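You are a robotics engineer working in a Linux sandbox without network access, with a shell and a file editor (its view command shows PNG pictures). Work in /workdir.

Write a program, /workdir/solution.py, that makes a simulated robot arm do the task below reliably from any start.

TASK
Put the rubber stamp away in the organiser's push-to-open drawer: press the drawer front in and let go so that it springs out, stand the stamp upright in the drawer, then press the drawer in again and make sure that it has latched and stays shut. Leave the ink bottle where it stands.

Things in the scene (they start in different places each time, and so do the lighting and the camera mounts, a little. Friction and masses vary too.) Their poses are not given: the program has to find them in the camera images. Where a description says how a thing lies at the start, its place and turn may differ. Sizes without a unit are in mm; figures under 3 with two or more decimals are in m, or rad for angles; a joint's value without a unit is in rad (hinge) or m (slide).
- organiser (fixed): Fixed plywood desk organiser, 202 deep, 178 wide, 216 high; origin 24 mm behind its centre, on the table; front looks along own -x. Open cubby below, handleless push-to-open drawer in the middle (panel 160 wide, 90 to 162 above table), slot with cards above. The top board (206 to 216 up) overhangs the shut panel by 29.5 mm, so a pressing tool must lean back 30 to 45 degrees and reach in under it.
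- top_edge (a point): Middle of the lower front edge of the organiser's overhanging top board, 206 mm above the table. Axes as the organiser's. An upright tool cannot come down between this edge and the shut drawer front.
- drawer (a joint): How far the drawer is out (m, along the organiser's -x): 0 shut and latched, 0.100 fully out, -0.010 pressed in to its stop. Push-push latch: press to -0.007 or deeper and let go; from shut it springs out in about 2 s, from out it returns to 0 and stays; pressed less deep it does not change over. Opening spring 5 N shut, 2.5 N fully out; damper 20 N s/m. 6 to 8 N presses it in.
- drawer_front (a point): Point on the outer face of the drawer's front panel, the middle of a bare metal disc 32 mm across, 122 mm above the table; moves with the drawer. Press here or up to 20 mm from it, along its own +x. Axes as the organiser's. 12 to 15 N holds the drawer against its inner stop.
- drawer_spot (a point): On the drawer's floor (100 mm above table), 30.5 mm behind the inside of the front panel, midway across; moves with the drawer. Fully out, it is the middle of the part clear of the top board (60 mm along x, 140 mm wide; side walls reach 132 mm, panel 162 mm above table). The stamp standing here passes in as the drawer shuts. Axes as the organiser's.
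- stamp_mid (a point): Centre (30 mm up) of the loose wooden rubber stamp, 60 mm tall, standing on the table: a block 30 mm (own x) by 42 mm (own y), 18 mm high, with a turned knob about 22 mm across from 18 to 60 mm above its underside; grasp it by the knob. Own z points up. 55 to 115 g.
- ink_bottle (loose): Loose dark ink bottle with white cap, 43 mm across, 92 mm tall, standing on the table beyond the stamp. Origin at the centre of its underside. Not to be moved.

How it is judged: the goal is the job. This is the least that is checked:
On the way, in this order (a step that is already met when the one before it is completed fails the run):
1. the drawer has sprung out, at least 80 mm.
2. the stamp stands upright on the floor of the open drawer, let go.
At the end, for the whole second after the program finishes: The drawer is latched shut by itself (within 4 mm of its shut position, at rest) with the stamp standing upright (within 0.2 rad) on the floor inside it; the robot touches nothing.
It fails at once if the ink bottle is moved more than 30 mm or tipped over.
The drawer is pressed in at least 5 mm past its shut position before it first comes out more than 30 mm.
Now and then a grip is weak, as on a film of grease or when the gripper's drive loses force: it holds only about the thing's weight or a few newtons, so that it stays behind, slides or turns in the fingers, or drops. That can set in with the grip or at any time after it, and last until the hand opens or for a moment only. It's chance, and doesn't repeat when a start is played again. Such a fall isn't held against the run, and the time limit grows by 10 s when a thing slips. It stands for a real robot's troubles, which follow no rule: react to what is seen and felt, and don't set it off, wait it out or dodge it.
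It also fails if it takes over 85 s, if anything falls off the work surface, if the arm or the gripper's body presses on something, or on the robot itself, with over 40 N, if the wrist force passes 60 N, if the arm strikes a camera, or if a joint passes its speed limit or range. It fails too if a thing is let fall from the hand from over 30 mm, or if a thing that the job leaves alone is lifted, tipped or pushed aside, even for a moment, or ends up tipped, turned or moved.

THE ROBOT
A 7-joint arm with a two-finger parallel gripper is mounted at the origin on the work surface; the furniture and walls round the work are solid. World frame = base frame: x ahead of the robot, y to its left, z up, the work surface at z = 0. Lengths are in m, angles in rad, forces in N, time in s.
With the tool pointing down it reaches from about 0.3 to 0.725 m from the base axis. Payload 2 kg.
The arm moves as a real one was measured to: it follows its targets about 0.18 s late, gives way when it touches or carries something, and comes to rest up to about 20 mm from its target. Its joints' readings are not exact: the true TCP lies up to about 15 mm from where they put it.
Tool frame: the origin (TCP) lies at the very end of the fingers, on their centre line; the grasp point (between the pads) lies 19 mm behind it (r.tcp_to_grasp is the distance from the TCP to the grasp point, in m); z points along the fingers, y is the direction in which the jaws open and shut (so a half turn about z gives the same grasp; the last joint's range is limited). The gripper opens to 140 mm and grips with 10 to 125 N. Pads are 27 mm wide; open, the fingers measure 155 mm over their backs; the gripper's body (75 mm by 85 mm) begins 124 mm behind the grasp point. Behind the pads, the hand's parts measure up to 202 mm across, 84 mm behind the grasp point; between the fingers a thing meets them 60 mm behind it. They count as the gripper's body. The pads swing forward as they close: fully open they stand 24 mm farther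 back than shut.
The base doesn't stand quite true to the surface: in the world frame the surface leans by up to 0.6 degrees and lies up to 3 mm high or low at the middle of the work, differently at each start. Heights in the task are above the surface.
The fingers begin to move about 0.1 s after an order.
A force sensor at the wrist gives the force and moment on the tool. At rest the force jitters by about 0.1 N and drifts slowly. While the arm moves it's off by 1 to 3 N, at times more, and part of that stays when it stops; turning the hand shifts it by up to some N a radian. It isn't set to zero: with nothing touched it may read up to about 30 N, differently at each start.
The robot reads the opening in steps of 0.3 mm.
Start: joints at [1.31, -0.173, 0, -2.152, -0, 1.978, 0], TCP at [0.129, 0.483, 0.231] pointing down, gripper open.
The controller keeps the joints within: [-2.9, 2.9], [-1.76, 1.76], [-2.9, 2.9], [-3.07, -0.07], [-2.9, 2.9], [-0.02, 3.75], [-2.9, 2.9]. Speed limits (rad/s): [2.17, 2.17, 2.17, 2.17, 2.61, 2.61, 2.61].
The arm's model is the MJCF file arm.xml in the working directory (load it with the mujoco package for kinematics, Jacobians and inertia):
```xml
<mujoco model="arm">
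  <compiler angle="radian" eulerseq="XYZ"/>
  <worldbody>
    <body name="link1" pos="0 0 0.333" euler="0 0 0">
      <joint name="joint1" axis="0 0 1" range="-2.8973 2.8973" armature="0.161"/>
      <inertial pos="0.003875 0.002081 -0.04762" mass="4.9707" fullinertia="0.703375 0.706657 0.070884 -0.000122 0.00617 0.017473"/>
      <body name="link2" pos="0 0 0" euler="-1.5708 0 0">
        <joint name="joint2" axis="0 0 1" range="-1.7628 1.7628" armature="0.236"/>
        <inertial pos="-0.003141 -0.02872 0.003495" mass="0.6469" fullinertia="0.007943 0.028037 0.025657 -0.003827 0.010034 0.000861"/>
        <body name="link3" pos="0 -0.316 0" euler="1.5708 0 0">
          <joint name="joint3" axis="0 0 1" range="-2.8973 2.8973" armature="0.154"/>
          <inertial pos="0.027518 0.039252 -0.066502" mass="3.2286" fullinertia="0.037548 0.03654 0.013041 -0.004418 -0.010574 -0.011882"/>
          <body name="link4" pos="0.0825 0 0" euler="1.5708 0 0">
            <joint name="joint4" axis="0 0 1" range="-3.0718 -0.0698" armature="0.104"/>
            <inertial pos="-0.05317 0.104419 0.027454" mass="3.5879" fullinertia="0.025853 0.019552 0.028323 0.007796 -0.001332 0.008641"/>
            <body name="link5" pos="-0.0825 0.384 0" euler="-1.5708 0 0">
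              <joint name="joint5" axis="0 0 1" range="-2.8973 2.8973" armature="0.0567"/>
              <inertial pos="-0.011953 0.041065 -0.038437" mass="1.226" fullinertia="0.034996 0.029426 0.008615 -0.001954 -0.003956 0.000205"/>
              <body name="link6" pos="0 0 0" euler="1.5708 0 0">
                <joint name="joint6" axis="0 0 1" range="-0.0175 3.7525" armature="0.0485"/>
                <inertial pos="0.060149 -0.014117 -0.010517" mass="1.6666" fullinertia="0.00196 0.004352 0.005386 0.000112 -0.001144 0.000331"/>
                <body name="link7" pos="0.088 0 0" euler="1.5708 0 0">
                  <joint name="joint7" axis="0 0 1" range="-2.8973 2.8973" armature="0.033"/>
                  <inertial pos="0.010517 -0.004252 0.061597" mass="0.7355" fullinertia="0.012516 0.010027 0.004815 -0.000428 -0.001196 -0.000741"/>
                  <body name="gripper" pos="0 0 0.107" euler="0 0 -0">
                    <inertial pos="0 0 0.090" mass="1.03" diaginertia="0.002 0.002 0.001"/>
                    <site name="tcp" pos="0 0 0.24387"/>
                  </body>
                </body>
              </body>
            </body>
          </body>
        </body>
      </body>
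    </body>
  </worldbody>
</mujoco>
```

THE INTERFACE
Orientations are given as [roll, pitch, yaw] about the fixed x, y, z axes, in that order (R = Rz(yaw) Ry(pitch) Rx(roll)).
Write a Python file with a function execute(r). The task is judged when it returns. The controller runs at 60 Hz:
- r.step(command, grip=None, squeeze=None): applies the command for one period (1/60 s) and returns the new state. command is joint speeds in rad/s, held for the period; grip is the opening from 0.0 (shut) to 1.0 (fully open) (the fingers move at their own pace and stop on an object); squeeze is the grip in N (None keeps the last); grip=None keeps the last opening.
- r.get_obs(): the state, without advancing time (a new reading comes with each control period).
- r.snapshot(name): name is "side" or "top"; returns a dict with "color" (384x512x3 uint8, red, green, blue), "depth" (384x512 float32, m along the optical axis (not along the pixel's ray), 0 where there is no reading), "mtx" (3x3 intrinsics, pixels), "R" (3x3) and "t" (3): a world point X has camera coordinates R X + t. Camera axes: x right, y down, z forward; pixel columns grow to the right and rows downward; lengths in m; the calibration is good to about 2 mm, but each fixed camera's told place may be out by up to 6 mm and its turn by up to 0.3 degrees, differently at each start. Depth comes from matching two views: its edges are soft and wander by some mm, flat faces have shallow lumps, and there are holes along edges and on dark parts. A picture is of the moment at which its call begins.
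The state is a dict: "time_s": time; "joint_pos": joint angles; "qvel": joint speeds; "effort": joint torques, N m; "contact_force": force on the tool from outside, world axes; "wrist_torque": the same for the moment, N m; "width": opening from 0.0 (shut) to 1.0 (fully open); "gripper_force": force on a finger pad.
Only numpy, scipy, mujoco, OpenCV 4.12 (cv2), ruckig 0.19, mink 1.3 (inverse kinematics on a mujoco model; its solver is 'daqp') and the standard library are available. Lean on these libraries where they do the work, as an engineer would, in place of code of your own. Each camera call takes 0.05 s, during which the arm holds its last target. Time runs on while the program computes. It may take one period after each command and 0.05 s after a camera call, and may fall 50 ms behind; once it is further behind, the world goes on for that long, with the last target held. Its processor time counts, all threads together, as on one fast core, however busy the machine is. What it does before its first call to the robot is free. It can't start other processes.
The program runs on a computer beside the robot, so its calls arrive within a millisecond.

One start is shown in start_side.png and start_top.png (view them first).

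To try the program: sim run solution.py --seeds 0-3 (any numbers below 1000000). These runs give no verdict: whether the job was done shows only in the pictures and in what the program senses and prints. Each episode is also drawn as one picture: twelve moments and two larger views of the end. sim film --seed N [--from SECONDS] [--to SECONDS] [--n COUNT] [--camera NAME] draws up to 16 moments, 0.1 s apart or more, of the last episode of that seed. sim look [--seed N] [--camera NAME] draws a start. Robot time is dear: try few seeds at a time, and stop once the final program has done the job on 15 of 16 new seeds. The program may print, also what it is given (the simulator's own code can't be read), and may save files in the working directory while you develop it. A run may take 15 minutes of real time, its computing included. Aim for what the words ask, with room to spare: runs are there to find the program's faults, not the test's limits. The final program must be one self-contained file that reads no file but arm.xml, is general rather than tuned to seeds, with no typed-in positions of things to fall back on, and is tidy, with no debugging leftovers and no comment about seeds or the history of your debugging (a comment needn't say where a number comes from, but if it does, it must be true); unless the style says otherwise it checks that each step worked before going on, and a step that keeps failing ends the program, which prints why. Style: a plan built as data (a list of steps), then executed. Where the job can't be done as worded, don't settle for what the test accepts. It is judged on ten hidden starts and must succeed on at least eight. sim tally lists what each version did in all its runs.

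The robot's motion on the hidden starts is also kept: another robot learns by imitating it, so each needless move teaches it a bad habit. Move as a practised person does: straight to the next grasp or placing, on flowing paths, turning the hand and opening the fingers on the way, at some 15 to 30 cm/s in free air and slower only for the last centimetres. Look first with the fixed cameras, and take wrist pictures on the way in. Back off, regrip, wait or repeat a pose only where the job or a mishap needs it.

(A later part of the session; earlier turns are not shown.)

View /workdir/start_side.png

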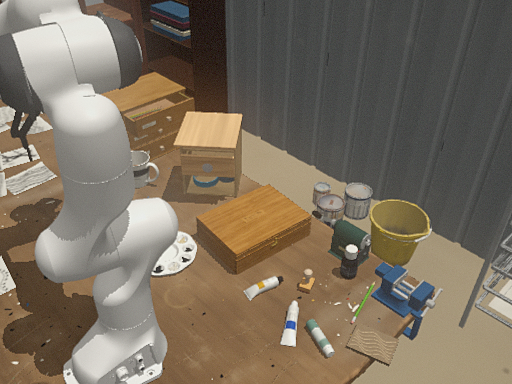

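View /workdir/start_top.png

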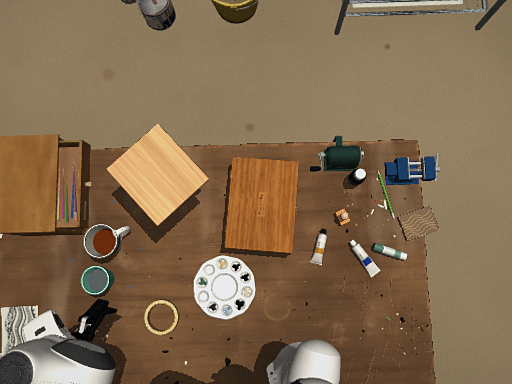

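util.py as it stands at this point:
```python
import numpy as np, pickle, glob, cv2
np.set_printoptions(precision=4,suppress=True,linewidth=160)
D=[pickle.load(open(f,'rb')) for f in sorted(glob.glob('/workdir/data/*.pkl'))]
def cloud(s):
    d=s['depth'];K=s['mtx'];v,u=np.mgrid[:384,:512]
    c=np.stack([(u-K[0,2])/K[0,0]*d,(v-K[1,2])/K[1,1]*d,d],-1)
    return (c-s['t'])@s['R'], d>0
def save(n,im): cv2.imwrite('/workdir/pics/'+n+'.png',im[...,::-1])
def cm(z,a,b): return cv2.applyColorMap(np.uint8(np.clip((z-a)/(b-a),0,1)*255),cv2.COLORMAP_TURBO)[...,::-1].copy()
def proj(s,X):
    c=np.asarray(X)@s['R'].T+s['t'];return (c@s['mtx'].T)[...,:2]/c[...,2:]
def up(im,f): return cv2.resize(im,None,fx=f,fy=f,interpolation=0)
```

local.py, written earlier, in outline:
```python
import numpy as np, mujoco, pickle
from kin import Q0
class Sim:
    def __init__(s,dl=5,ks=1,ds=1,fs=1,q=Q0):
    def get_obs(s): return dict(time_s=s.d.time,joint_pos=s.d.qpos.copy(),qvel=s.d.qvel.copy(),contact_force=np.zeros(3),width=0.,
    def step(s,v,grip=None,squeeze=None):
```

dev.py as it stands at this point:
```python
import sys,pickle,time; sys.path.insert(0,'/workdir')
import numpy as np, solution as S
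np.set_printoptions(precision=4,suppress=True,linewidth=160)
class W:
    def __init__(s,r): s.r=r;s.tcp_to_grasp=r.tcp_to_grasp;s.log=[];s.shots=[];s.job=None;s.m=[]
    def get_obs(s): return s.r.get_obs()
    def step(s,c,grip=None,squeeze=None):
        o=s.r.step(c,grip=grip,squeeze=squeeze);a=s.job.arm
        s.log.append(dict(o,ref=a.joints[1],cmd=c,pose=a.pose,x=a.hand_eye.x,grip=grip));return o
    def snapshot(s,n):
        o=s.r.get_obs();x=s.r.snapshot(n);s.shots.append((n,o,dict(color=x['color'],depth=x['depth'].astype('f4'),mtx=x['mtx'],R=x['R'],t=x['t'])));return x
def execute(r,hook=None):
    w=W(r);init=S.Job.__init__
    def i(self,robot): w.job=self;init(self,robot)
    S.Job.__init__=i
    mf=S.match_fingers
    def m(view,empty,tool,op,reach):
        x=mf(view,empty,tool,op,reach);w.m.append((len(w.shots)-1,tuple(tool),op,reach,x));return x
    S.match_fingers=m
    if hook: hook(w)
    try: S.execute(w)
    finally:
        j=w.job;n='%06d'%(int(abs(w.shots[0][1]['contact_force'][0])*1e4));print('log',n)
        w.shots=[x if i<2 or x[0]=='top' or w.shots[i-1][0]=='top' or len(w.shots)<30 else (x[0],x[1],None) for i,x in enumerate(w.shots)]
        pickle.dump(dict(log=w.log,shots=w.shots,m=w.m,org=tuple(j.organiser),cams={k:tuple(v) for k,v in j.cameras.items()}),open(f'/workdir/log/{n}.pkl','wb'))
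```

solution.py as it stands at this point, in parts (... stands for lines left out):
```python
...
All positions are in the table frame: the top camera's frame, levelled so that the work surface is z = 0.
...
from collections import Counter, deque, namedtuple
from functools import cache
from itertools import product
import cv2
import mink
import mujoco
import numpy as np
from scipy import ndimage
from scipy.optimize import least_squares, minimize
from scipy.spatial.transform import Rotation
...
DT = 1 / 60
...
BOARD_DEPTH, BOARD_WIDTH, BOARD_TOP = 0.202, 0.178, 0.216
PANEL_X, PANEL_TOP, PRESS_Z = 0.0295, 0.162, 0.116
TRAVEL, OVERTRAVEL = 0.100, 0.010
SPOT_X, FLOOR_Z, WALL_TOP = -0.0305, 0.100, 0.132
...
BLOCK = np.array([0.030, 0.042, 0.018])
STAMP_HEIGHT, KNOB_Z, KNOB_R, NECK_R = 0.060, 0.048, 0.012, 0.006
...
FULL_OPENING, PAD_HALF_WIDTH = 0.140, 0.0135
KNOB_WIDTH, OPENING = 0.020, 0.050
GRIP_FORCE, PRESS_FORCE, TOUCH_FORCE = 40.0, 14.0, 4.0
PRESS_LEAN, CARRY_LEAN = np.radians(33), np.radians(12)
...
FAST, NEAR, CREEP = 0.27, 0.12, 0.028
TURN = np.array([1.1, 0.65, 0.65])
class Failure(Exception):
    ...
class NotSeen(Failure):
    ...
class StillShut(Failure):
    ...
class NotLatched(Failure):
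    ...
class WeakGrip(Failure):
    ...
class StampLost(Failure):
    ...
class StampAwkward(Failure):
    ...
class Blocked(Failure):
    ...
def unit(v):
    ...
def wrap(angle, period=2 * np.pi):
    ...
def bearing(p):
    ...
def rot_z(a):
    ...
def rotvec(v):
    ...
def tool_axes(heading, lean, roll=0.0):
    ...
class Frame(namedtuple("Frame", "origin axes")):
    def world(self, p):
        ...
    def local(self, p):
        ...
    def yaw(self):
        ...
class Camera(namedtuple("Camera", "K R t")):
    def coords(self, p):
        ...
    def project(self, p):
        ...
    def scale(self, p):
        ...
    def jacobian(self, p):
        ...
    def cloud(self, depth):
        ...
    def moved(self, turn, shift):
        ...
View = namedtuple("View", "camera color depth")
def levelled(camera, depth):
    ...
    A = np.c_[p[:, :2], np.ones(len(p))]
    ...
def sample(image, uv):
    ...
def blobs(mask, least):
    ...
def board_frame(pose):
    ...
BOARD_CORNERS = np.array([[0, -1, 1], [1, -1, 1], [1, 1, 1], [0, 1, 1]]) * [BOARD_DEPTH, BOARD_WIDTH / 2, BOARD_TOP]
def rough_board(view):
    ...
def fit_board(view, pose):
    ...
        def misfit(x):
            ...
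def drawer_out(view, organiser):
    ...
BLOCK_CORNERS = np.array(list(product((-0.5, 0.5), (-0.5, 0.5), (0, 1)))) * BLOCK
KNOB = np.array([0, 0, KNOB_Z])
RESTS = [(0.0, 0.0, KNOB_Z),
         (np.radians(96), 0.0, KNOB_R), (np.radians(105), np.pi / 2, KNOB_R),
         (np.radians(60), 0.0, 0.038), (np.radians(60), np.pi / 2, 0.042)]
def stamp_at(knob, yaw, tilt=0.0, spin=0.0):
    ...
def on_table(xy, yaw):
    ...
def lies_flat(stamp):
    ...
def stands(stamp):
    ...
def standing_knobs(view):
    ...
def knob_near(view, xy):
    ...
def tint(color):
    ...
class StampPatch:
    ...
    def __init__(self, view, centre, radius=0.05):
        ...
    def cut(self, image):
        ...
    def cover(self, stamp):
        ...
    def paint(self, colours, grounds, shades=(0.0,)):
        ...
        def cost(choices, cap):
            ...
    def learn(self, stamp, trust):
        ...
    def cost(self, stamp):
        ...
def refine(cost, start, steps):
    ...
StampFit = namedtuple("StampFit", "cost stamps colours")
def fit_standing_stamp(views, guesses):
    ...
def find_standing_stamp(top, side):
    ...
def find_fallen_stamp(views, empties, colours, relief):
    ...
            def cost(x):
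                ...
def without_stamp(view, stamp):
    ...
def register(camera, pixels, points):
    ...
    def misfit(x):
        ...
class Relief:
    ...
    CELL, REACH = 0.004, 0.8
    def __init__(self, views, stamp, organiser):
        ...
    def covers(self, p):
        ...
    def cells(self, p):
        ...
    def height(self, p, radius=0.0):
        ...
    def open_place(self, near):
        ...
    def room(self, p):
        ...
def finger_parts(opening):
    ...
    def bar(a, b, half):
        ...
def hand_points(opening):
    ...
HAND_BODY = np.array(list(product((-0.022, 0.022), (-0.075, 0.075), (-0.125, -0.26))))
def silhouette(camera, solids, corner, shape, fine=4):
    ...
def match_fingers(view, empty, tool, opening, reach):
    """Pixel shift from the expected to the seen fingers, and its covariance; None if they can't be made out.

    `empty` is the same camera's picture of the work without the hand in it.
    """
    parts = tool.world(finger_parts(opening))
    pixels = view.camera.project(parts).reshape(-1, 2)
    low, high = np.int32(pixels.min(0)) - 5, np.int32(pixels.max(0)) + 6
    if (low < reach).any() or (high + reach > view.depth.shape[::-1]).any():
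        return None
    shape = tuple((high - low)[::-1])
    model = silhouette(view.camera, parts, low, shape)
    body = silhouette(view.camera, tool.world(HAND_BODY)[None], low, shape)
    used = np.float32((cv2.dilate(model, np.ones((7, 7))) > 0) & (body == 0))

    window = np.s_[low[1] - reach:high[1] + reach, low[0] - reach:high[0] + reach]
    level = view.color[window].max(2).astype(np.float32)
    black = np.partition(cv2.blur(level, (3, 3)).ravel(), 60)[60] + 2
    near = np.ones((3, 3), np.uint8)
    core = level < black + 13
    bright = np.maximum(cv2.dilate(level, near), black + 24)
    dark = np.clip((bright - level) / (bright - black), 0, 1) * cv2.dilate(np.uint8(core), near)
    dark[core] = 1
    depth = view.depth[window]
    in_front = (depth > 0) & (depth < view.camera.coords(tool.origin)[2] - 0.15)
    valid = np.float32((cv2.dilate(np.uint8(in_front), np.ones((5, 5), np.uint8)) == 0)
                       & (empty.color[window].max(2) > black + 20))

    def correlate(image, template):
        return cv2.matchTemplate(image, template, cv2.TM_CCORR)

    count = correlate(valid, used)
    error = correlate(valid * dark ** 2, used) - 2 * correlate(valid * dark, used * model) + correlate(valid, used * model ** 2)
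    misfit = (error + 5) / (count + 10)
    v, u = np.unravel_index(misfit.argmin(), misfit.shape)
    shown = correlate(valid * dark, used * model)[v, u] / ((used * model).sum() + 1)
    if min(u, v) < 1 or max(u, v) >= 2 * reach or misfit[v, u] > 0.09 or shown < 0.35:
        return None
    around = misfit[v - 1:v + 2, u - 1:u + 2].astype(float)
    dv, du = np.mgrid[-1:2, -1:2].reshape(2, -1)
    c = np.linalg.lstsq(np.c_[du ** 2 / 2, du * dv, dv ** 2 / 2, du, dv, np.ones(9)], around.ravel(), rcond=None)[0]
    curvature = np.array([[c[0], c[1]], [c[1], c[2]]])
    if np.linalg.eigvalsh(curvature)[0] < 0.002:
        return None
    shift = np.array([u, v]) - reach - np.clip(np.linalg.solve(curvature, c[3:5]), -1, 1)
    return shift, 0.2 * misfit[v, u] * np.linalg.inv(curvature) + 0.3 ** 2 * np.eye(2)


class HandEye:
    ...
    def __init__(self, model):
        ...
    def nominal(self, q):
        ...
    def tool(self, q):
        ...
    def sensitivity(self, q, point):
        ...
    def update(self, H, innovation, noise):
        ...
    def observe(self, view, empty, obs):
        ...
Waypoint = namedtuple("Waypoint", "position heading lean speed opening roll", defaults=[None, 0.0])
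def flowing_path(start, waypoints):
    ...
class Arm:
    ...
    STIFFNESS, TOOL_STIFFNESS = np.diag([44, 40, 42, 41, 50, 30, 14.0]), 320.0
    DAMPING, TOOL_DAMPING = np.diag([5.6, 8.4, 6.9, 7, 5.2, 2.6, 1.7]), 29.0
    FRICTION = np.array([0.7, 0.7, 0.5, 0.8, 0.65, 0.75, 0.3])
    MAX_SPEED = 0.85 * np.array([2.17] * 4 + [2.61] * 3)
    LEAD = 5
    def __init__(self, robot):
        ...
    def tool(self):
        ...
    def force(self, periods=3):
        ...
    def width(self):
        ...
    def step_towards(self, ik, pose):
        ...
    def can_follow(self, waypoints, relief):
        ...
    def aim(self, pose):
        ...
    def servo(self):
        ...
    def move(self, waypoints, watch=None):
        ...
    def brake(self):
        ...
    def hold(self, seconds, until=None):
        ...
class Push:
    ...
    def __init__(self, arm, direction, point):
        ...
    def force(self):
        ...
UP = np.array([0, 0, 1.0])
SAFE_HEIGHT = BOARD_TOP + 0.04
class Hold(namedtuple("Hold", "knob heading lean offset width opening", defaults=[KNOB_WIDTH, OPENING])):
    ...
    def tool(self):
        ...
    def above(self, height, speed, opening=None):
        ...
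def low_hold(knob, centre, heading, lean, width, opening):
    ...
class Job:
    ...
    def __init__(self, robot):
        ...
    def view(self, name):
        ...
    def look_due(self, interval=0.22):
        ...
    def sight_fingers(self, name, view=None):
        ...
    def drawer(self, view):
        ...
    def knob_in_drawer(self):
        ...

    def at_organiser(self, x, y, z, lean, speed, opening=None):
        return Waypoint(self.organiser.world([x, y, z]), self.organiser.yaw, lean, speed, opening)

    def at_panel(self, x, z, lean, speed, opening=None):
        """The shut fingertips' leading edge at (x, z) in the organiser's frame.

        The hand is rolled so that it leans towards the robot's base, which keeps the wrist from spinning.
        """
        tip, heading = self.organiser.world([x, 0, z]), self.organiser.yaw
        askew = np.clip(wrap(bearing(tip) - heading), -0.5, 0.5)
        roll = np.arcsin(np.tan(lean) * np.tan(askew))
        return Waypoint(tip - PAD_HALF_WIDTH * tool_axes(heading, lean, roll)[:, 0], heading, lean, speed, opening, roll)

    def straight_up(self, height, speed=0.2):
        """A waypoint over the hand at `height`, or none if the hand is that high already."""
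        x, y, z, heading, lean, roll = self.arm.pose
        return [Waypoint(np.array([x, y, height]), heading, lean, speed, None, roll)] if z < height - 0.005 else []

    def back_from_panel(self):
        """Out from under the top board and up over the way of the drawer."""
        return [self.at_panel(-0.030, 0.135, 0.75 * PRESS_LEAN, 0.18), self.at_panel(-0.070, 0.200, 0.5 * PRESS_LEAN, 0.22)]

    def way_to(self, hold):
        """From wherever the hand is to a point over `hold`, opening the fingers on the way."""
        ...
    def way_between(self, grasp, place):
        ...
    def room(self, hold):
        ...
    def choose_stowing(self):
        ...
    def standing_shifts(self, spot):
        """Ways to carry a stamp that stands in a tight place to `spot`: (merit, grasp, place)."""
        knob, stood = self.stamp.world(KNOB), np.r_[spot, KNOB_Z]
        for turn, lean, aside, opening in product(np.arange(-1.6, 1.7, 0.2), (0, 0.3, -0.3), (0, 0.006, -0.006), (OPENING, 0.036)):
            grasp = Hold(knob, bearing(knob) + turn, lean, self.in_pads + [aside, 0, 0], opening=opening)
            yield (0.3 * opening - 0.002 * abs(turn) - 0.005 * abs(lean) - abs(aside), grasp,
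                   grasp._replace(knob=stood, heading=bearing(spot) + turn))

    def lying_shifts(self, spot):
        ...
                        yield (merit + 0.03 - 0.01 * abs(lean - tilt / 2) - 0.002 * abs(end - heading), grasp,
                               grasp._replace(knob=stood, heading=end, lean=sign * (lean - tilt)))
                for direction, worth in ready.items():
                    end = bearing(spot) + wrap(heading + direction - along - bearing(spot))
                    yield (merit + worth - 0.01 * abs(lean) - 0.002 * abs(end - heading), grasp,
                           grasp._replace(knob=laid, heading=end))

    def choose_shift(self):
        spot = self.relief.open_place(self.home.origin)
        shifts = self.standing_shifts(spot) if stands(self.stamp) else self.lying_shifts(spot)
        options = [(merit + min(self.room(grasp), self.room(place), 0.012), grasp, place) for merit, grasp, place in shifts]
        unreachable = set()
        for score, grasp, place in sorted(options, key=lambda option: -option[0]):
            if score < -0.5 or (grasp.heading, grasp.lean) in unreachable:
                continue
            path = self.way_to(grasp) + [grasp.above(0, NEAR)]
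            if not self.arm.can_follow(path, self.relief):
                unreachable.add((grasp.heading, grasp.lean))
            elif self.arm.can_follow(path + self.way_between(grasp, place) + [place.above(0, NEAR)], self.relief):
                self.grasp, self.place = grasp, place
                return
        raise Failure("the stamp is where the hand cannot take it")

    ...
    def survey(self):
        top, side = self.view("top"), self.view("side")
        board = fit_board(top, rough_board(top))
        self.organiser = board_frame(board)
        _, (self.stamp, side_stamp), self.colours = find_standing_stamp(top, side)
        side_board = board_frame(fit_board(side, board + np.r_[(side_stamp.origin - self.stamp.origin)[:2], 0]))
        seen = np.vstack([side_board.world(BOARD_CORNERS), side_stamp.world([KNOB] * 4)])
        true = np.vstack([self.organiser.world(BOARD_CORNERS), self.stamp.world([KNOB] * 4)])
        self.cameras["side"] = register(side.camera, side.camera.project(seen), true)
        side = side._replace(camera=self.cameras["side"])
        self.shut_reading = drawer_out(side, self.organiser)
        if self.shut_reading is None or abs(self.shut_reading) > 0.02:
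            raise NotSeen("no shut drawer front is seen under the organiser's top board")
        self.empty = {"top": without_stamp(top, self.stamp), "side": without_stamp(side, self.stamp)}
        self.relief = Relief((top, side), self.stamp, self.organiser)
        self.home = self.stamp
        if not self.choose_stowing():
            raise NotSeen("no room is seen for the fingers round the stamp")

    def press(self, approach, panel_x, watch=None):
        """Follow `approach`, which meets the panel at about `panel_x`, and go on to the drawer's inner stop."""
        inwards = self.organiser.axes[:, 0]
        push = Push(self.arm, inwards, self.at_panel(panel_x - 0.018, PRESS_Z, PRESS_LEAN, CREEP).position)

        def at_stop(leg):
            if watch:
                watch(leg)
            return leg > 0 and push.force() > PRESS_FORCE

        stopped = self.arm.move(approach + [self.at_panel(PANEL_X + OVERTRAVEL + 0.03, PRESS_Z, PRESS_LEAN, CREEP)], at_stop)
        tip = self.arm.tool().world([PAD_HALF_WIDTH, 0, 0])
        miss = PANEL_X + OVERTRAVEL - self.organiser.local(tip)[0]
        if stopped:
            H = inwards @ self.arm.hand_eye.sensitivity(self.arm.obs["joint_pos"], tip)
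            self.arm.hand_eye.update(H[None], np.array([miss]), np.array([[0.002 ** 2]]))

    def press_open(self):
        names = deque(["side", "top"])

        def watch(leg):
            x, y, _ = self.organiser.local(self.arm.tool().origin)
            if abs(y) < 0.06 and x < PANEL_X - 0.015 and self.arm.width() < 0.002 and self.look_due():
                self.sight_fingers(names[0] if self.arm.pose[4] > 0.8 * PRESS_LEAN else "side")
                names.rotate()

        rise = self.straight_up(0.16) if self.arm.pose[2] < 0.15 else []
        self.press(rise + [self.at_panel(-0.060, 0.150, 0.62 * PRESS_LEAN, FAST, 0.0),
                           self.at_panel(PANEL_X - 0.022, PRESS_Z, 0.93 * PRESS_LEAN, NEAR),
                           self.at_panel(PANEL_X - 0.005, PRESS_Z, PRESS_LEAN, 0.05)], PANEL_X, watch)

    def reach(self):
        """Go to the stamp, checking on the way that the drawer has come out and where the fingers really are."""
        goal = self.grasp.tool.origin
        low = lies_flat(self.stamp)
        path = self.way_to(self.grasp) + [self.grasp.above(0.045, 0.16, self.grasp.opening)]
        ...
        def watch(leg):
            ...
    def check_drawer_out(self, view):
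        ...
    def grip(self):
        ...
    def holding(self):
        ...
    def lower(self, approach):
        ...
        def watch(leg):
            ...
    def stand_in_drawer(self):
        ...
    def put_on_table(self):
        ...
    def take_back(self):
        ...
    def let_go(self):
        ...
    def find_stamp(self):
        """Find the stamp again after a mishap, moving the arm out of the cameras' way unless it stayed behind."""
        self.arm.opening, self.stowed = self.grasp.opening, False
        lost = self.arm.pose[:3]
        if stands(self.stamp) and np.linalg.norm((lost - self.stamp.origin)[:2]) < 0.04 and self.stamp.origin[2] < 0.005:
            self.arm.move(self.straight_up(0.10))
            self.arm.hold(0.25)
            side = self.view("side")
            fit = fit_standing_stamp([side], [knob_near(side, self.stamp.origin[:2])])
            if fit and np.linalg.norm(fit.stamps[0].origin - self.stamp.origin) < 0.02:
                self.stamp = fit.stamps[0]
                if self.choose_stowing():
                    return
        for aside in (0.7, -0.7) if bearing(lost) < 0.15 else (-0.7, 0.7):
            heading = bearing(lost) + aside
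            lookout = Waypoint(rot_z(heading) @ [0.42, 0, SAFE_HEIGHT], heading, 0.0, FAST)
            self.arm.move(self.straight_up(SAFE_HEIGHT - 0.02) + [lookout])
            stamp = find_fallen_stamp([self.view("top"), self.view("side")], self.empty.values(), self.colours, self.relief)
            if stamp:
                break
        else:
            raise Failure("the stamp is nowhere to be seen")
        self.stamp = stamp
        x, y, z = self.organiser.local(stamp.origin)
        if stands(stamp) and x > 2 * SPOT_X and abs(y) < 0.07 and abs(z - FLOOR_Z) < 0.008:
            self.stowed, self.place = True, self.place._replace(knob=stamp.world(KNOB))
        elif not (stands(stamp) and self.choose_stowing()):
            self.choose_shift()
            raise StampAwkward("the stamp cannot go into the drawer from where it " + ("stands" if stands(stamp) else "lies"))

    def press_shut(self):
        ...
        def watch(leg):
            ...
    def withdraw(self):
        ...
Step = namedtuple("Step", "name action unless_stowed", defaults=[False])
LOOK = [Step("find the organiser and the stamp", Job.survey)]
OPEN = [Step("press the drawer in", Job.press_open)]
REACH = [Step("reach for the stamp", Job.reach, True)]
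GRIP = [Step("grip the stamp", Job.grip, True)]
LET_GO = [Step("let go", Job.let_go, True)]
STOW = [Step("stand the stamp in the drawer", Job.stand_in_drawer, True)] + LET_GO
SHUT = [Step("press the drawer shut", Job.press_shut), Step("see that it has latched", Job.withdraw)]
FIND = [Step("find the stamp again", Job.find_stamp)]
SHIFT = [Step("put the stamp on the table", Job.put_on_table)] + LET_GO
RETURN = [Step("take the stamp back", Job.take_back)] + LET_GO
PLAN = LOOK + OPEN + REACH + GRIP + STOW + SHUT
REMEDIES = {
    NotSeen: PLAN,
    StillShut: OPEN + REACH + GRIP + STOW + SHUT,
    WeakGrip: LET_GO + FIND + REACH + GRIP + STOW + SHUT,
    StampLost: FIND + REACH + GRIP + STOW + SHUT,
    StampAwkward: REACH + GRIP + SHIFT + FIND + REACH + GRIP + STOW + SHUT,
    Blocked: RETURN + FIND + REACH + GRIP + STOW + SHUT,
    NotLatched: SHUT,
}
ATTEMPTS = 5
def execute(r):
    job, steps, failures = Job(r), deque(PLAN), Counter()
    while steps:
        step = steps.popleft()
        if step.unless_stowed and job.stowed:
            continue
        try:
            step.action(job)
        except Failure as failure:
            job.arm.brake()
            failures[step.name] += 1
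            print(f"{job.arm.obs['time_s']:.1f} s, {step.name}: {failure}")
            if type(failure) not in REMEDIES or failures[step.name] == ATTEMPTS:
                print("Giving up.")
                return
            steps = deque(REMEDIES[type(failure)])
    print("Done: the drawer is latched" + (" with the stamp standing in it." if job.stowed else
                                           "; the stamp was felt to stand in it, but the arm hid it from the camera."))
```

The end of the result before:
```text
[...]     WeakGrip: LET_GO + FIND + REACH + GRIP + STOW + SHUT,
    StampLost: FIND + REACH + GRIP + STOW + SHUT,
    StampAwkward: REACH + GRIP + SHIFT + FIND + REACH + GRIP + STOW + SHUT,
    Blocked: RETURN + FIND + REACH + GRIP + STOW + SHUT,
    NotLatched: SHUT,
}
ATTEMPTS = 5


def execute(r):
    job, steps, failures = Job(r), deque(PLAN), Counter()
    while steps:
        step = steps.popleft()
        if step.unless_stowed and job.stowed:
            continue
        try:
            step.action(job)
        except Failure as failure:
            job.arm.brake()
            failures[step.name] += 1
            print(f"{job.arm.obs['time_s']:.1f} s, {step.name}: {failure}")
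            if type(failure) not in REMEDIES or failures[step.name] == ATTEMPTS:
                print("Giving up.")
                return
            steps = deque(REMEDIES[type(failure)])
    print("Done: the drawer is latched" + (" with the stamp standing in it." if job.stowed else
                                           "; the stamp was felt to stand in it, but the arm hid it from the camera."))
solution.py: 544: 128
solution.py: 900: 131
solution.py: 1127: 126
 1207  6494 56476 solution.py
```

```bash
cd /workdir; grep -c "" solution.py; grep -n "^def \|^class " solution.py | awk -F'[ (]' '{print $2}' | sort | uniq -d; python - <<'E'
from util import *
import solution as S
class R:
    tcp_to_grasp=.0188
    def get_obs(s): return D[9]['obs']
    def snapshot(s,n): return D[9][n][0]
j=S.Job(R());j.survey();print(j.organiser.origin,j.organiser.yaw);save('e',np.hstack([D[9]['top'][0]['color'],D[9]['side'][0]['color']]))
E
for s in 108 109 110 111; do sim look --seed $s --camera top; done; python - <<'E'
import cv2,glob,os,numpy as np
from util import D
for f in sorted(glob.glob('/workdir/pics/look_*'),key=os.path.getmtime)[-4:]: print(f,np.abs(cv2.imread(f)[...,::-1].astype(int)-D[9]['top'][0]['color']).mean())
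E
```

View /workdir/pics/e.png

```text
1207
[0.3602 0.2579 0.    ] 0.7866018332603845
picture: /workdir/pics/look_7.png
picture: /workdir/pics/look_8.png
picture: /workdir/pics/look_9.png
picture: /workdir/pics/look_10.png
/workdir/pics/look_7.png 21.59884813096788
/workdir/pics/look_8.png 2.8267042371961804
/workdir/pics/look_9.png 19.034686618381077
/workdir/pics/look_10.png 22.839274088541668
```

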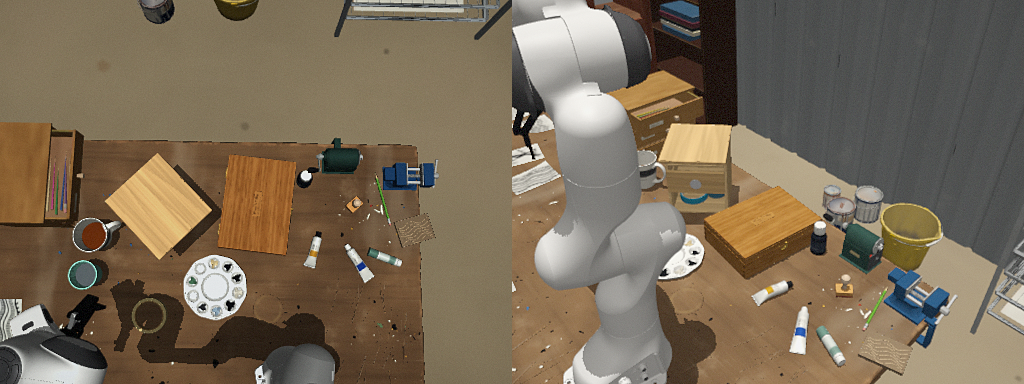

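```bash
cd /workdir; cat > t8.py <<'E'
import solution as S,numpy as np,mink,sys
from local import Sim
from itertools import product
np.set_printoptions(precision=2,suppress=True,linewidth=170)
parts=list(S.finger_parts(0))+[np.array(list(product((-.0195,.0195),(-.011,.011),(-.067,-.073)))),np.array(list(product((-.0375,.0375),(-.0425,.0425),(-.143,-.23))))]
pts=np.vstack([np.linspace(a,b,25) for p in parts for a in p for b in p])
def run(org,extra=None):
    s=Sim();s.tcp_to_grasp=.019;j=S.Job(s);j.organiser=S.board_frame(org);a=j.arm;L=S.PRESS_LEAN;C=S.CARRY_LEAN
    if extra is not None:
        ap=j.at_panel
        def at(x,z,lean,sp,op=None): w=ap(x,z,lean,sp,op);return w._replace(roll=w.roll+extra*lean/L)
        j.at_panel=at
    out=''
    for path in ([j.at_panel(-.06,.15,.62*L,.27),j.at_panel(.0075,.116,.93*L,.12),j.at_panel(.025,.116,L,.05),j.at_panel(.0395,.116,L,.03)],j.back_from_panel()+[j.at_organiser(-.03,0,.22,C,.2),j.at_organiser(-.03,0,.13,C,.2)],
       [j.at_organiser(-.04,0,.192,C,.18),j.at_panel(-.095,.192,C,.2),j.at_panel(-.09,.116,C,.2),j.at_panel(-.065,.116,1.2*C,.08),j.at_panel(.0215,.116,L,.12),j.at_panel(.0395,.116,L,.03)]):
        Q=[];cl=[];dist=[]
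        for p in S.flowing_path(a.pose,path)[0]:
            a.aim(p);q=a.joints[-1];Q.append(q);T=a.hand_eye.nominal(q);l=j.organiser.local(T.world(pts[::3]))
            cl.append(np.hypot(np.minimum(l[:,0],0),np.maximum(abs(l[:,2]-.211)-.005,0)).min());dist.append(np.hypot(*a.hand_eye.data.xanchor[5][:2]))
        Q=np.array(Q);z=j.organiser.axes.T@T.axes[:,2]
        out+='\n   lean %.0f clr %.0f wr %.3f q4 %.2f vmax %s q %s'%(np.degrees(np.arcsin(z[0])),min(cl)*1e3,min(dist),Q[:,3].min(),abs(np.diff(Q,axis=0)*60).max(0),q)
    return out
if __name__=='__main__':
  for org in ((.36,.258,.787),(.37,.24,.92),(.345,.27,.7)):
    for e in ([None] if len(sys.argv)>1 else (None,.3,-.3,.5)): print(org,e,run(org,e))
E
OMP_NUM_THREADS=1 python t8.py
```

```text
(0.36, 0.258, 0.787) None 
   lean 31 clr 1 wr 0.185 q4 -2.99 vmax [0.71 0.71 1.04 0.93 1.71 0.83 1.37] q [ 0.63 -0.39  0.15 -2.99  0.6   3.15 -0.64]
   lean 12 clr 9 wr 0.176 q4 -2.99 vmax [0.79 0.93 0.97 0.83 1.49 1.23 1.03] q [ 0.6  -0.52 -0.02 -2.82  0.05  2.5  -0.24]
   lean 31 clr 9 wr 0.178 q4 -2.99 vmax [0.97 0.79 0.94 0.48 1.71 0.91 1.37] q [ 0.63 -0.39  0.15 -2.99  0.6   3.15 -0.64]
(0.36, 0.258, 0.787) 0.3 
   lean 31 clr 1 wr 0.189 q4 -2.99 vmax [0.91 0.71 0.78 0.92 0.78 0.75 0.92] q [ 0.97 -0.43 -0.39 -2.92  0.81  2.99 -0.93]
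   lean 12 clr 10 wr 0.190 q4 -2.99 vmax [1.42 0.93 1.28 0.71 1.25 1.34 1.03] q [ 0.6  -0.52 -0.02 -2.82  0.05  2.5  -0.24]
   lean 31 clr 10 wr 0.188 q4 -2.99 vmax [1.12 0.68 1.03 0.4  0.95 0.77 0.78] q [ 0.97 -0.43 -0.39 -2.92  0.81  2.99 -0.93]
(0.36, 0.258, 0.787) -0.3 
   lean 31 clr 1 wr 0.186 q4 -2.99 vmax [1.42 0.71 1.42 0.92 1.55 1.03 1.03] q [ 0.05 -0.5   0.63 -2.99 -0.75  3.17  0.56]
   lean 12 clr 8 wr 0.182 q4 -2.99 vmax [1.42 1.39 1.42 1.42 1.71 1.71 1.62] q [ 0.6  -0.52 -0.02 -2.82  0.05  2.5  -0.24]
   lean 31 clr 8 wr 0.173 q4 -2.99 vmax [1.42 0.86 1.42 0.53 1.54 1.04 1.29] q [ 0.05 -0.5   0.63 -2.99 -0.75  3.17  0.56]
(0.36, 0.258, 0.787) 0.5 
   lean 32 clr 1 wr 0.201 q4 -2.97 vmax [0.79 0.7  0.25 0.92 1.21 0.51 0.99] q [ 0.53 -0.32 -0.13 -2.8   1.18  2.61 -1.28]
   lean 12 clr 10 wr 0.206 q4 -2.95 vmax [0.42 0.81 0.35 0.56 1.7  1.01 1.34] q [ 0.6  -0.52 -0.02 -2.82  0.05  2.5  -0.24]
   lean 32 clr 10 wr 0.197 q4 -2.98 vmax [0.37 0.6  0.33 0.35 1.49 0.69 1.23] q [ 0.53 -0.32 -0.13 -2.8   1.18  2.61 -1.28]
(0.37, 0.24, 0.92) None 
   lean 32 clr 0 wr 0.183 q4 -2.99 vmax [1.42 0.7  1.37 0.9  1.71 1.21 1.48] q [ 0.74 -0.37  0.09 -2.99  0.93  3.25 -1.11]
   lean 12 clr 10 wr 0.184 q4 -2.99 vmax [1.42 1.4  1.42 1.42 1.71 1.71 1.3 ] q [ 0.53 -0.51 -0.03 -2.81  0.11  2.48 -0.5 ]
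   lean 32 clr 10 wr 0.177 q4 -2.99 vmax [1.42 0.84 1.31 0.54 1.71 1.13 1.41] q [ 0.74 -0.37  0.09 -2.99  0.93  3.25 -1.11]
(0.37, 0.24, 0.92) 0.3 
   lean 32 clr 0 wr 0.190 q4 -2.99 vmax [0.78 0.69 0.64 0.89 0.67 0.7  0.87] q [ 0.88 -0.43 -0.35 -2.92  0.74  2.97 -1.07]
   lean 12 clr 12 wr 0.195 q4 -2.99 vmax [1.25 0.86 1.01 0.69 1.08 1.2  0.84] q [ 0.53 -0.51 -0.03 -2.81  0.11  2.48 -0.5 ]
   lean 32 clr 12 wr 0.195 q4 -2.99 vmax [0.96 0.65 0.84 0.4  0.84 0.7  0.68] q [ 0.88 -0.43 -0.35 -2.92  0.74  2.97 -1.07]
(0.37, 0.24, 0.92) -0.3 
   lean 30 clr 0 wr 0.184 q4 -2.99 vmax [1.42 0.7  1.42 0.9  1.71 1.19 1.71] q [ 0.57 -0.4   0.02 -2.89 -1.71  2.91  1.15]
   lean 12 clr 8 wr 0.185 q4 -2.99 vmax [1.42 1.42 1.42 1.13 1.71 1.64 1.71] q [ 0.53 -0.51 -0.03 -2.81  0.11  2.48 -0.5 ]
   lean 30 clr 8 wr 0.167 q4 -2.99 vmax [1.42 1.   1.4  0.67 1.71 1.1  1.71] q [ 0.57 -0.4   0.02 -2.89 -1.71  2.91  1.15]
(0.37, 0.24, 0.92) 0.5 
   lean 32 clr 0 wr 0.210 q4 -2.93 vmax [0.8  0.69 0.18 0.88 0.98 0.46 0.9 ] q [ 0.51 -0.32 -0.14 -2.79  1.04  2.61 -1.35]
   lean 12 clr 11 wr 0.217 q4 -2.91 vmax [0.41 0.71 0.27 0.52 1.39 0.94 1.04] q [ 0.53 -0.51 -0.03 -2.81  0.11  2.48 -0.5 ]
   lean 32 clr 11 wr 0.208 q4 -2.94 vmax [0.4  0.51 0.24 0.34 1.22 0.67 0.98] q [ 0.51 -0.32 -0.14 -2.79  1.04  2.61 -1.35]
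(0.345, 0.27, 0.7) None 
   lean 31 clr 10 wr 0.184 q4 -2.99 vmax [0.68 0.74 1.05 0.97 1.71 0.78 1.37] q [ 0.63 -0.4   0.2  -2.99  0.64  3.12 -0.52]
   lean 12 clr 10 wr 0.172 q4 -2.99 vmax [0.73 0.94 1.05 0.81 1.51 1.2  1.06] q [ 0.66 -0.55 -0.   -2.84  0.01  2.5  -0.05]
   lean 31 clr 10 wr 0.173 q4 -2.99 vmax [0.67 0.8  0.95 0.46 1.71 0.78 1.37] q [ 0.63 -0.4   0.2  -2.99  0.64  3.12 -0.52]
(0.345, 0.27, 0.7) 0.3 
   lean 32 clr 10 wr 0.186 q4 -2.99 vmax [1.18 0.75 0.85 0.97 1.17 0.79 1.12] q [ 1.13 -0.49 -0.55 -2.99  0.63  3.08 -0.67]
   lean 12 clr 10 wr 0.178 q4 -2.99 vmax [1.42 1.22 1.42 0.76 1.71 1.71 1.43] q [ 0.66 -0.55 -0.   -2.84  0.01  2.5  -0.05]
   lean 32 clr 10 wr 0.177 q4 -2.99 vmax [1.32 0.79 1.21 0.43 1.19 0.85 0.99] q [ 1.13 -0.49 -0.55 -2.99  0.63  3.08 -0.67]
(0.345, 0.27, 0.7) -0.3 
   lean 31 clr 10 wr 0.186 q4 -2.99 vmax [1.1  0.73 0.95 0.96 1.34 0.83 0.98] q [ 0.18 -0.5   0.57 -2.99 -0.67  3.11  0.63]
   lean 12 clr 10 wr 0.177 q4 -2.99 vmax [1.42 1.25 1.42 1.13 1.71 1.71 1.61] q [ 0.66 -0.55 -0.   -2.84  0.01  2.5  -0.05]
   lean 31 clr 10 wr 0.174 q4 -2.99 vmax [1.42 0.8  1.41 0.46 1.29 0.94 1.08] q [ 0.18 -0.5   0.57 -2.99 -0.67  3.11  0.63]
(0.345, 0.27, 0.7) 0.5 
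   lean 32 clr 10 wr 0.190 q4 -2.99 vmax [1.12 0.74 0.98 0.97 1.47 0.79 1.22] q [ 0.56 -0.34 -0.13 -2.84  1.29  2.62 -1.26]
   lean 12 clr 10 wr 0.189 q4 -2.99 vmax [1.34 1.01 1.1  0.57 1.71 1.48 1.45] q [ 0.66 -0.55 -0.   -2.84  0.01  2.5  -0.05]
   lean 32 clr 10 wr 0.182 q4 -2.99 vmax [0.93 0.76 0.84 0.4  1.71 0.7  1.44] q [ 0.56 -0.34 -0.13 -2.84  1.29  2.62 -1.26]
```

```bash
cd /workdir; python - <<'E'
s=open('solution.py').read()
s=s.replace('''        The hand is rolled so that it leans towards the robot's base, which keeps the wrist from spinning.
''','''        The hand is rolled so that it leans towards the robot's base, which keeps the wrist from spinning.  If the
        organiser is so near that the elbow can't fold that far, it leans past the base instead.
''')
s=s.replace('''        roll = np.arcsin(np.tan(lean) * np.tan(askew))
''','''        roll = np.arcsin(np.tan(lean) * np.tan(askew))
        if np.linalg.norm(self.organiser.origin) < 0.48:
            lean, roll = 1.05 * lean, roll + 0.9 * lean
''')
s=s.replace('''        rise = self.straight_up(0.16) if self.arm.pose[2] < 0.15 else []
        self.press(rise + [self.at_panel(-0.060, 0.150, 0.62 * PRESS_LEAN, FAST, 0.0),
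                           self.at_panel(PANEL_X - 0.022, PRESS_Z, 0.93 * PRESS_LEAN, NEAR),
                           self.at_panel(PANEL_X - 0.005, PRESS_Z, PRESS_LEAN, 0.05)], PANEL_X, watch)
''','''        front = self.at_panel(-0.060, 0.150, 0.62 * PRESS_LEAN, FAST, 0.0)
        path = self.straight_up(0.16) or self.round_corner(front)
        path += [front, self.at_panel(PANEL_X - 0.022, PRESS_Z, 0.93 * PRESS_LEAN, NEAR),
                 self.at_panel(PANEL_X - 0.005, PRESS_Z, PRESS_LEAN, 0.05)]
        self.press(path, PANEL_X, watch)
''')
s=s.replace('''    def back_from_panel(self):''','''    def round_corner(self, front):
        """A waypoint on the way to `front` that keeps the hand off the organiser's front corner, if one is needed."""
        here = self.arm.pose
        beside = BOARD_WIDTH / 2 + 0.04
        share = beside / max(abs(self.organiser.local(here[:3])[1]), beside)
        pose = share * here + (1 - share) * np.r_[front.position, front.heading, front.lean, front.roll]
        excess = self.organiser.local(pose[:3])[0] + 0.060
        position = pose[:3] - excess * self.organiser.axes[:, 0]
        return [Waypoint(position, pose[3], pose[4], FAST, front.opening, pose[5])] if excess > 0 else []

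    def back_from_panel(self):''')
# tidying
s=s.replace('''        for turn, lean, aside, opening in product(np.arange(-1.6, 1.7, 0.2), (0, 0.3, -0.3), (0, 0.006, -0.006), (OPENING, 0.036)):
''','''        turns = np.arange(-1.6, 1.7, 0.2)
        for turn, lean, aside, opening in product(turns, (0, 0.3, -0.3), (0, 0.006, -0.006), (OPENING, 0.036)):
''')
s=s.replace('''            raise StampAwkward("the stamp cannot go into the drawer from where it " + ("stands" if stands(stamp) else "lies"))''','''            raise StampAwkward("the stamp stands in a tight place" if stands(stamp) else "the stamp has fallen over")''')
s=s.replace('''    error = correlate(valid * dark ** 2, used) - 2 * correlate(valid * dark, used * model) + correlate(valid, used * model ** 2)
''','''    overlap = correlate(valid * dark, used * model)
    error = correlate(valid * dark ** 2, used) - 2 * overlap + correlate(valid, used * model ** 2)
''').replace("shown = correlate(valid * dark, used * model)[v, u] /","shown = overlap[v, u] /")
s=s.replace('''        stopped = self.arm.move(approach + [self.at_panel(PANEL_X + OVERTRAVEL + 0.03, PRESS_Z, PRESS_LEAN, CREEP)], at_stop)
        tip = self.arm.tool().world([PAD_HALF_WIDTH, 0, 0])
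        miss = PANEL_X + OVERTRAVEL - self.organiser.local(tip)[0]
        if stopped:
''','''        beyond = self.at_panel(PANEL_X + OVERTRAVEL + 0.03, PRESS_Z, PRESS_LEAN, CREEP)
        if self.arm.move(approach + [beyond], at_stop):
            tip = self.arm.tool().world([PAD_HALF_WIDTH, 0, 0])
            miss = PANEL_X + OVERTRAVEL - self.organiser.local(tip)[0]
''')
s=s.replace('''and go on to the drawer's inner stop."""''','''and go on to the drawer's inner stop.

        Where the stop is felt refines the hand-eye estimate.  Whether the latch changed over is checked by the
        next step, which sees the drawer once the hand is out of the way.
        """''')
s=s.replace('''    def choose_shift(self):
''','''    def choose_shift(self):
        """Choose the best way of moving the stamp to open table that has room and that the arm can follow."""
''')
s=s.replace("self.home = self.stamp\n","self.home = self.stamp.origin\n").replace("open_place(self.home.origin)","open_place(self.home)")
s=s.replace('''            print(f"{job.arm.obs['time_s']:.1f} s, {step.name}: {failure}")''','''            print(f"{job.arm.obs['time_s']:.1f} s, {step.name}: {failure}")''')
open('solution.py','w').write(s)
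t=open('t8.py').read()
t=t.replace("np.hypot(np.minimum(l[:,0],0),np.maximum(abs(l[:,2]-.211)-.005,0))","np.linalg.norm([np.minimum(l[:,0],0),np.maximum(abs(l[:,1])-.089,0),np.maximum(abs(l[:,2]-.211)-.005,0)],axis=0)").replace("for path in ([j.at_panel(-.06,.15,.62*L,.27),","for path in (j.round_corner(j.at_panel(-.06,.15,.62*L,.27))+[j.at_panel(-.06,.15,.62*L,.27),").replace("(.345,.27,.7)):","(.345,.27,.7),(.39,.27,.93),(.40,.27,.95),(.385,.29,.69)):")
open('t8.py','w').write(t)
E
OMP_NUM_THREADS=1 python t8.py 1; sim run dev.py --seeds 109
```

```text
(0.36, 0.258, 0.787) None 
   lean 33 clr 12 wr 0.196 q4 -2.99 vmax [0.81 0.77 0.34 0.97 1.35 0.53 1.1 ] q [ 0.52 -0.32 -0.13 -2.82  1.25  2.6  -1.34]
   lean 12 clr 12 wr 0.202 q4 -2.97 vmax [0.46 0.92 0.43 0.57 1.71 1.04 1.39] q [ 0.6  -0.52 -0.02 -2.82  0.05  2.5  -0.24]
   lean 33 clr 12 wr 0.195 q4 -2.99 vmax [0.47 0.62 0.42 0.36 1.64 0.69 1.35] q [ 0.52 -0.32 -0.13 -2.82  1.25  2.6  -1.34]
(0.37, 0.24, 0.92) None 
   lean 34 clr 13 wr 0.196 q4 -2.95 vmax [0.86 0.79 0.19 0.95 1.07 0.46 0.94] q [ 0.5  -0.32 -0.14 -2.8   1.11  2.59 -1.41]
   lean 12 clr 13 wr 0.215 q4 -2.93 vmax [0.43 0.73 0.29 0.55 1.5  0.95 1.13] q [ 0.53 -0.51 -0.03 -2.81  0.11  2.48 -0.5 ]
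   lean 34 clr 13 wr 0.206 q4 -2.95 vmax [0.41 0.53 0.25 0.34 1.32 0.67 1.06] q [ 0.5  -0.32 -0.14 -2.8   1.11  2.59 -1.41]
(0.345, 0.27, 0.7) None 
   lean 33 clr 12 wr 0.188 q4 -2.99 vmax [1.36 0.78 1.2  1.01 1.53 0.85 1.35] q [ 0.55 -0.35 -0.12 -2.85  1.37  2.61 -1.32]
   lean 12 clr 12 wr 0.185 q4 -2.99 vmax [1.42 0.97 1.18 0.58 1.71 1.44 1.52] q [ 0.66 -0.55 -0.   -2.84  0.01  2.5  -0.05]
   lean 33 clr 12 wr 0.180 q4 -2.99 vmax [1.3  0.79 1.15 0.43 1.71 0.77 1.44] q [ 0.55 -0.35 -0.12 -2.85  1.37  2.61 -1.32]
(0.39, 0.27, 0.93) None 
   lean 34 clr 13 wr 0.229 q4 -2.87 vmax [0.74 0.69 0.19 0.89 1.09 0.46 0.91] q [ 0.51 -0.22 -0.09 -2.7   1.16  2.59 -1.41]
   lean 12 clr 13 wr 0.245 q4 -2.84 vmax [0.35 0.68 0.27 0.57 1.42 0.88 1.09] q [ 0.57 -0.4  -0.03 -2.71  0.11  2.51 -0.47]
   lean 34 clr 13 wr 0.238 q4 -2.86 vmax [0.35 0.5  0.21 0.33 1.31 0.65 1.06] q [ 0.51 -0.22 -0.09 -2.7   1.16  2.59 -1.41]
(0.4, 0.27, 0.95) None 
   lean 33 clr 13 wr 0.202 q4 -2.99 vmax [0.7  0.68 0.07 0.87 0.28 0.79 0.57] q [ 0.63 -0.25 -0.02 -2.96 -0.    3.32 -0.41]
   lean 12 clr 13 wr 0.209 q4 -2.99 vmax [0.19 0.88 0.07 0.95 0.27 1.44 0.11] q [ 0.56 -0.37 -0.03 -2.68  0.12  2.5  -0.51]
   lean 33 clr 13 wr 0.219 q4 -2.99 vmax [0.15 0.75 0.07 0.58 0.27 0.92 0.22] q [ 0.63 -0.25 -0.02 -2.96 -0.    3.32 -0.41]
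(0.385, 0.29, 0.69) None 
   lean 33 clr 15 wr 0.207 q4 -2.99 vmax [0.64 0.63 0.02 0.87 0.04 0.81 0.17] q [ 0.65 -0.26 -0.   -2.93  0.    3.25 -0.05]
   lean 12 clr 15 wr 0.213 q4 -2.98 vmax [0.02 0.79 0.01 0.83 0.03 1.38 0.01] q [ 0.64 -0.39 -0.   -2.71  0.02  2.53 -0.06]
   lean 33 clr 15 wr 0.217 q4 -2.99 vmax [0.02 0.7  0.01 0.5  0.03 0.91 0.01] q [ 0.65 -0.26 -0.   -2.93  0.    3.25 -0.05]
seed 109: ran (18.43 s, 0.1 s of it while the program computed)
  peaks (forces smoothed over 0.04 s; joint_speed as a share of its limit): {'wrist_N': 20.96, 'joint_speed': 0.71}
  printed:
    Done: the drawer is latched with the stamp standing in it.
    log 037347
seed 109 drawn, picture: /workdir/pics/film_76_109.png
1 run
```

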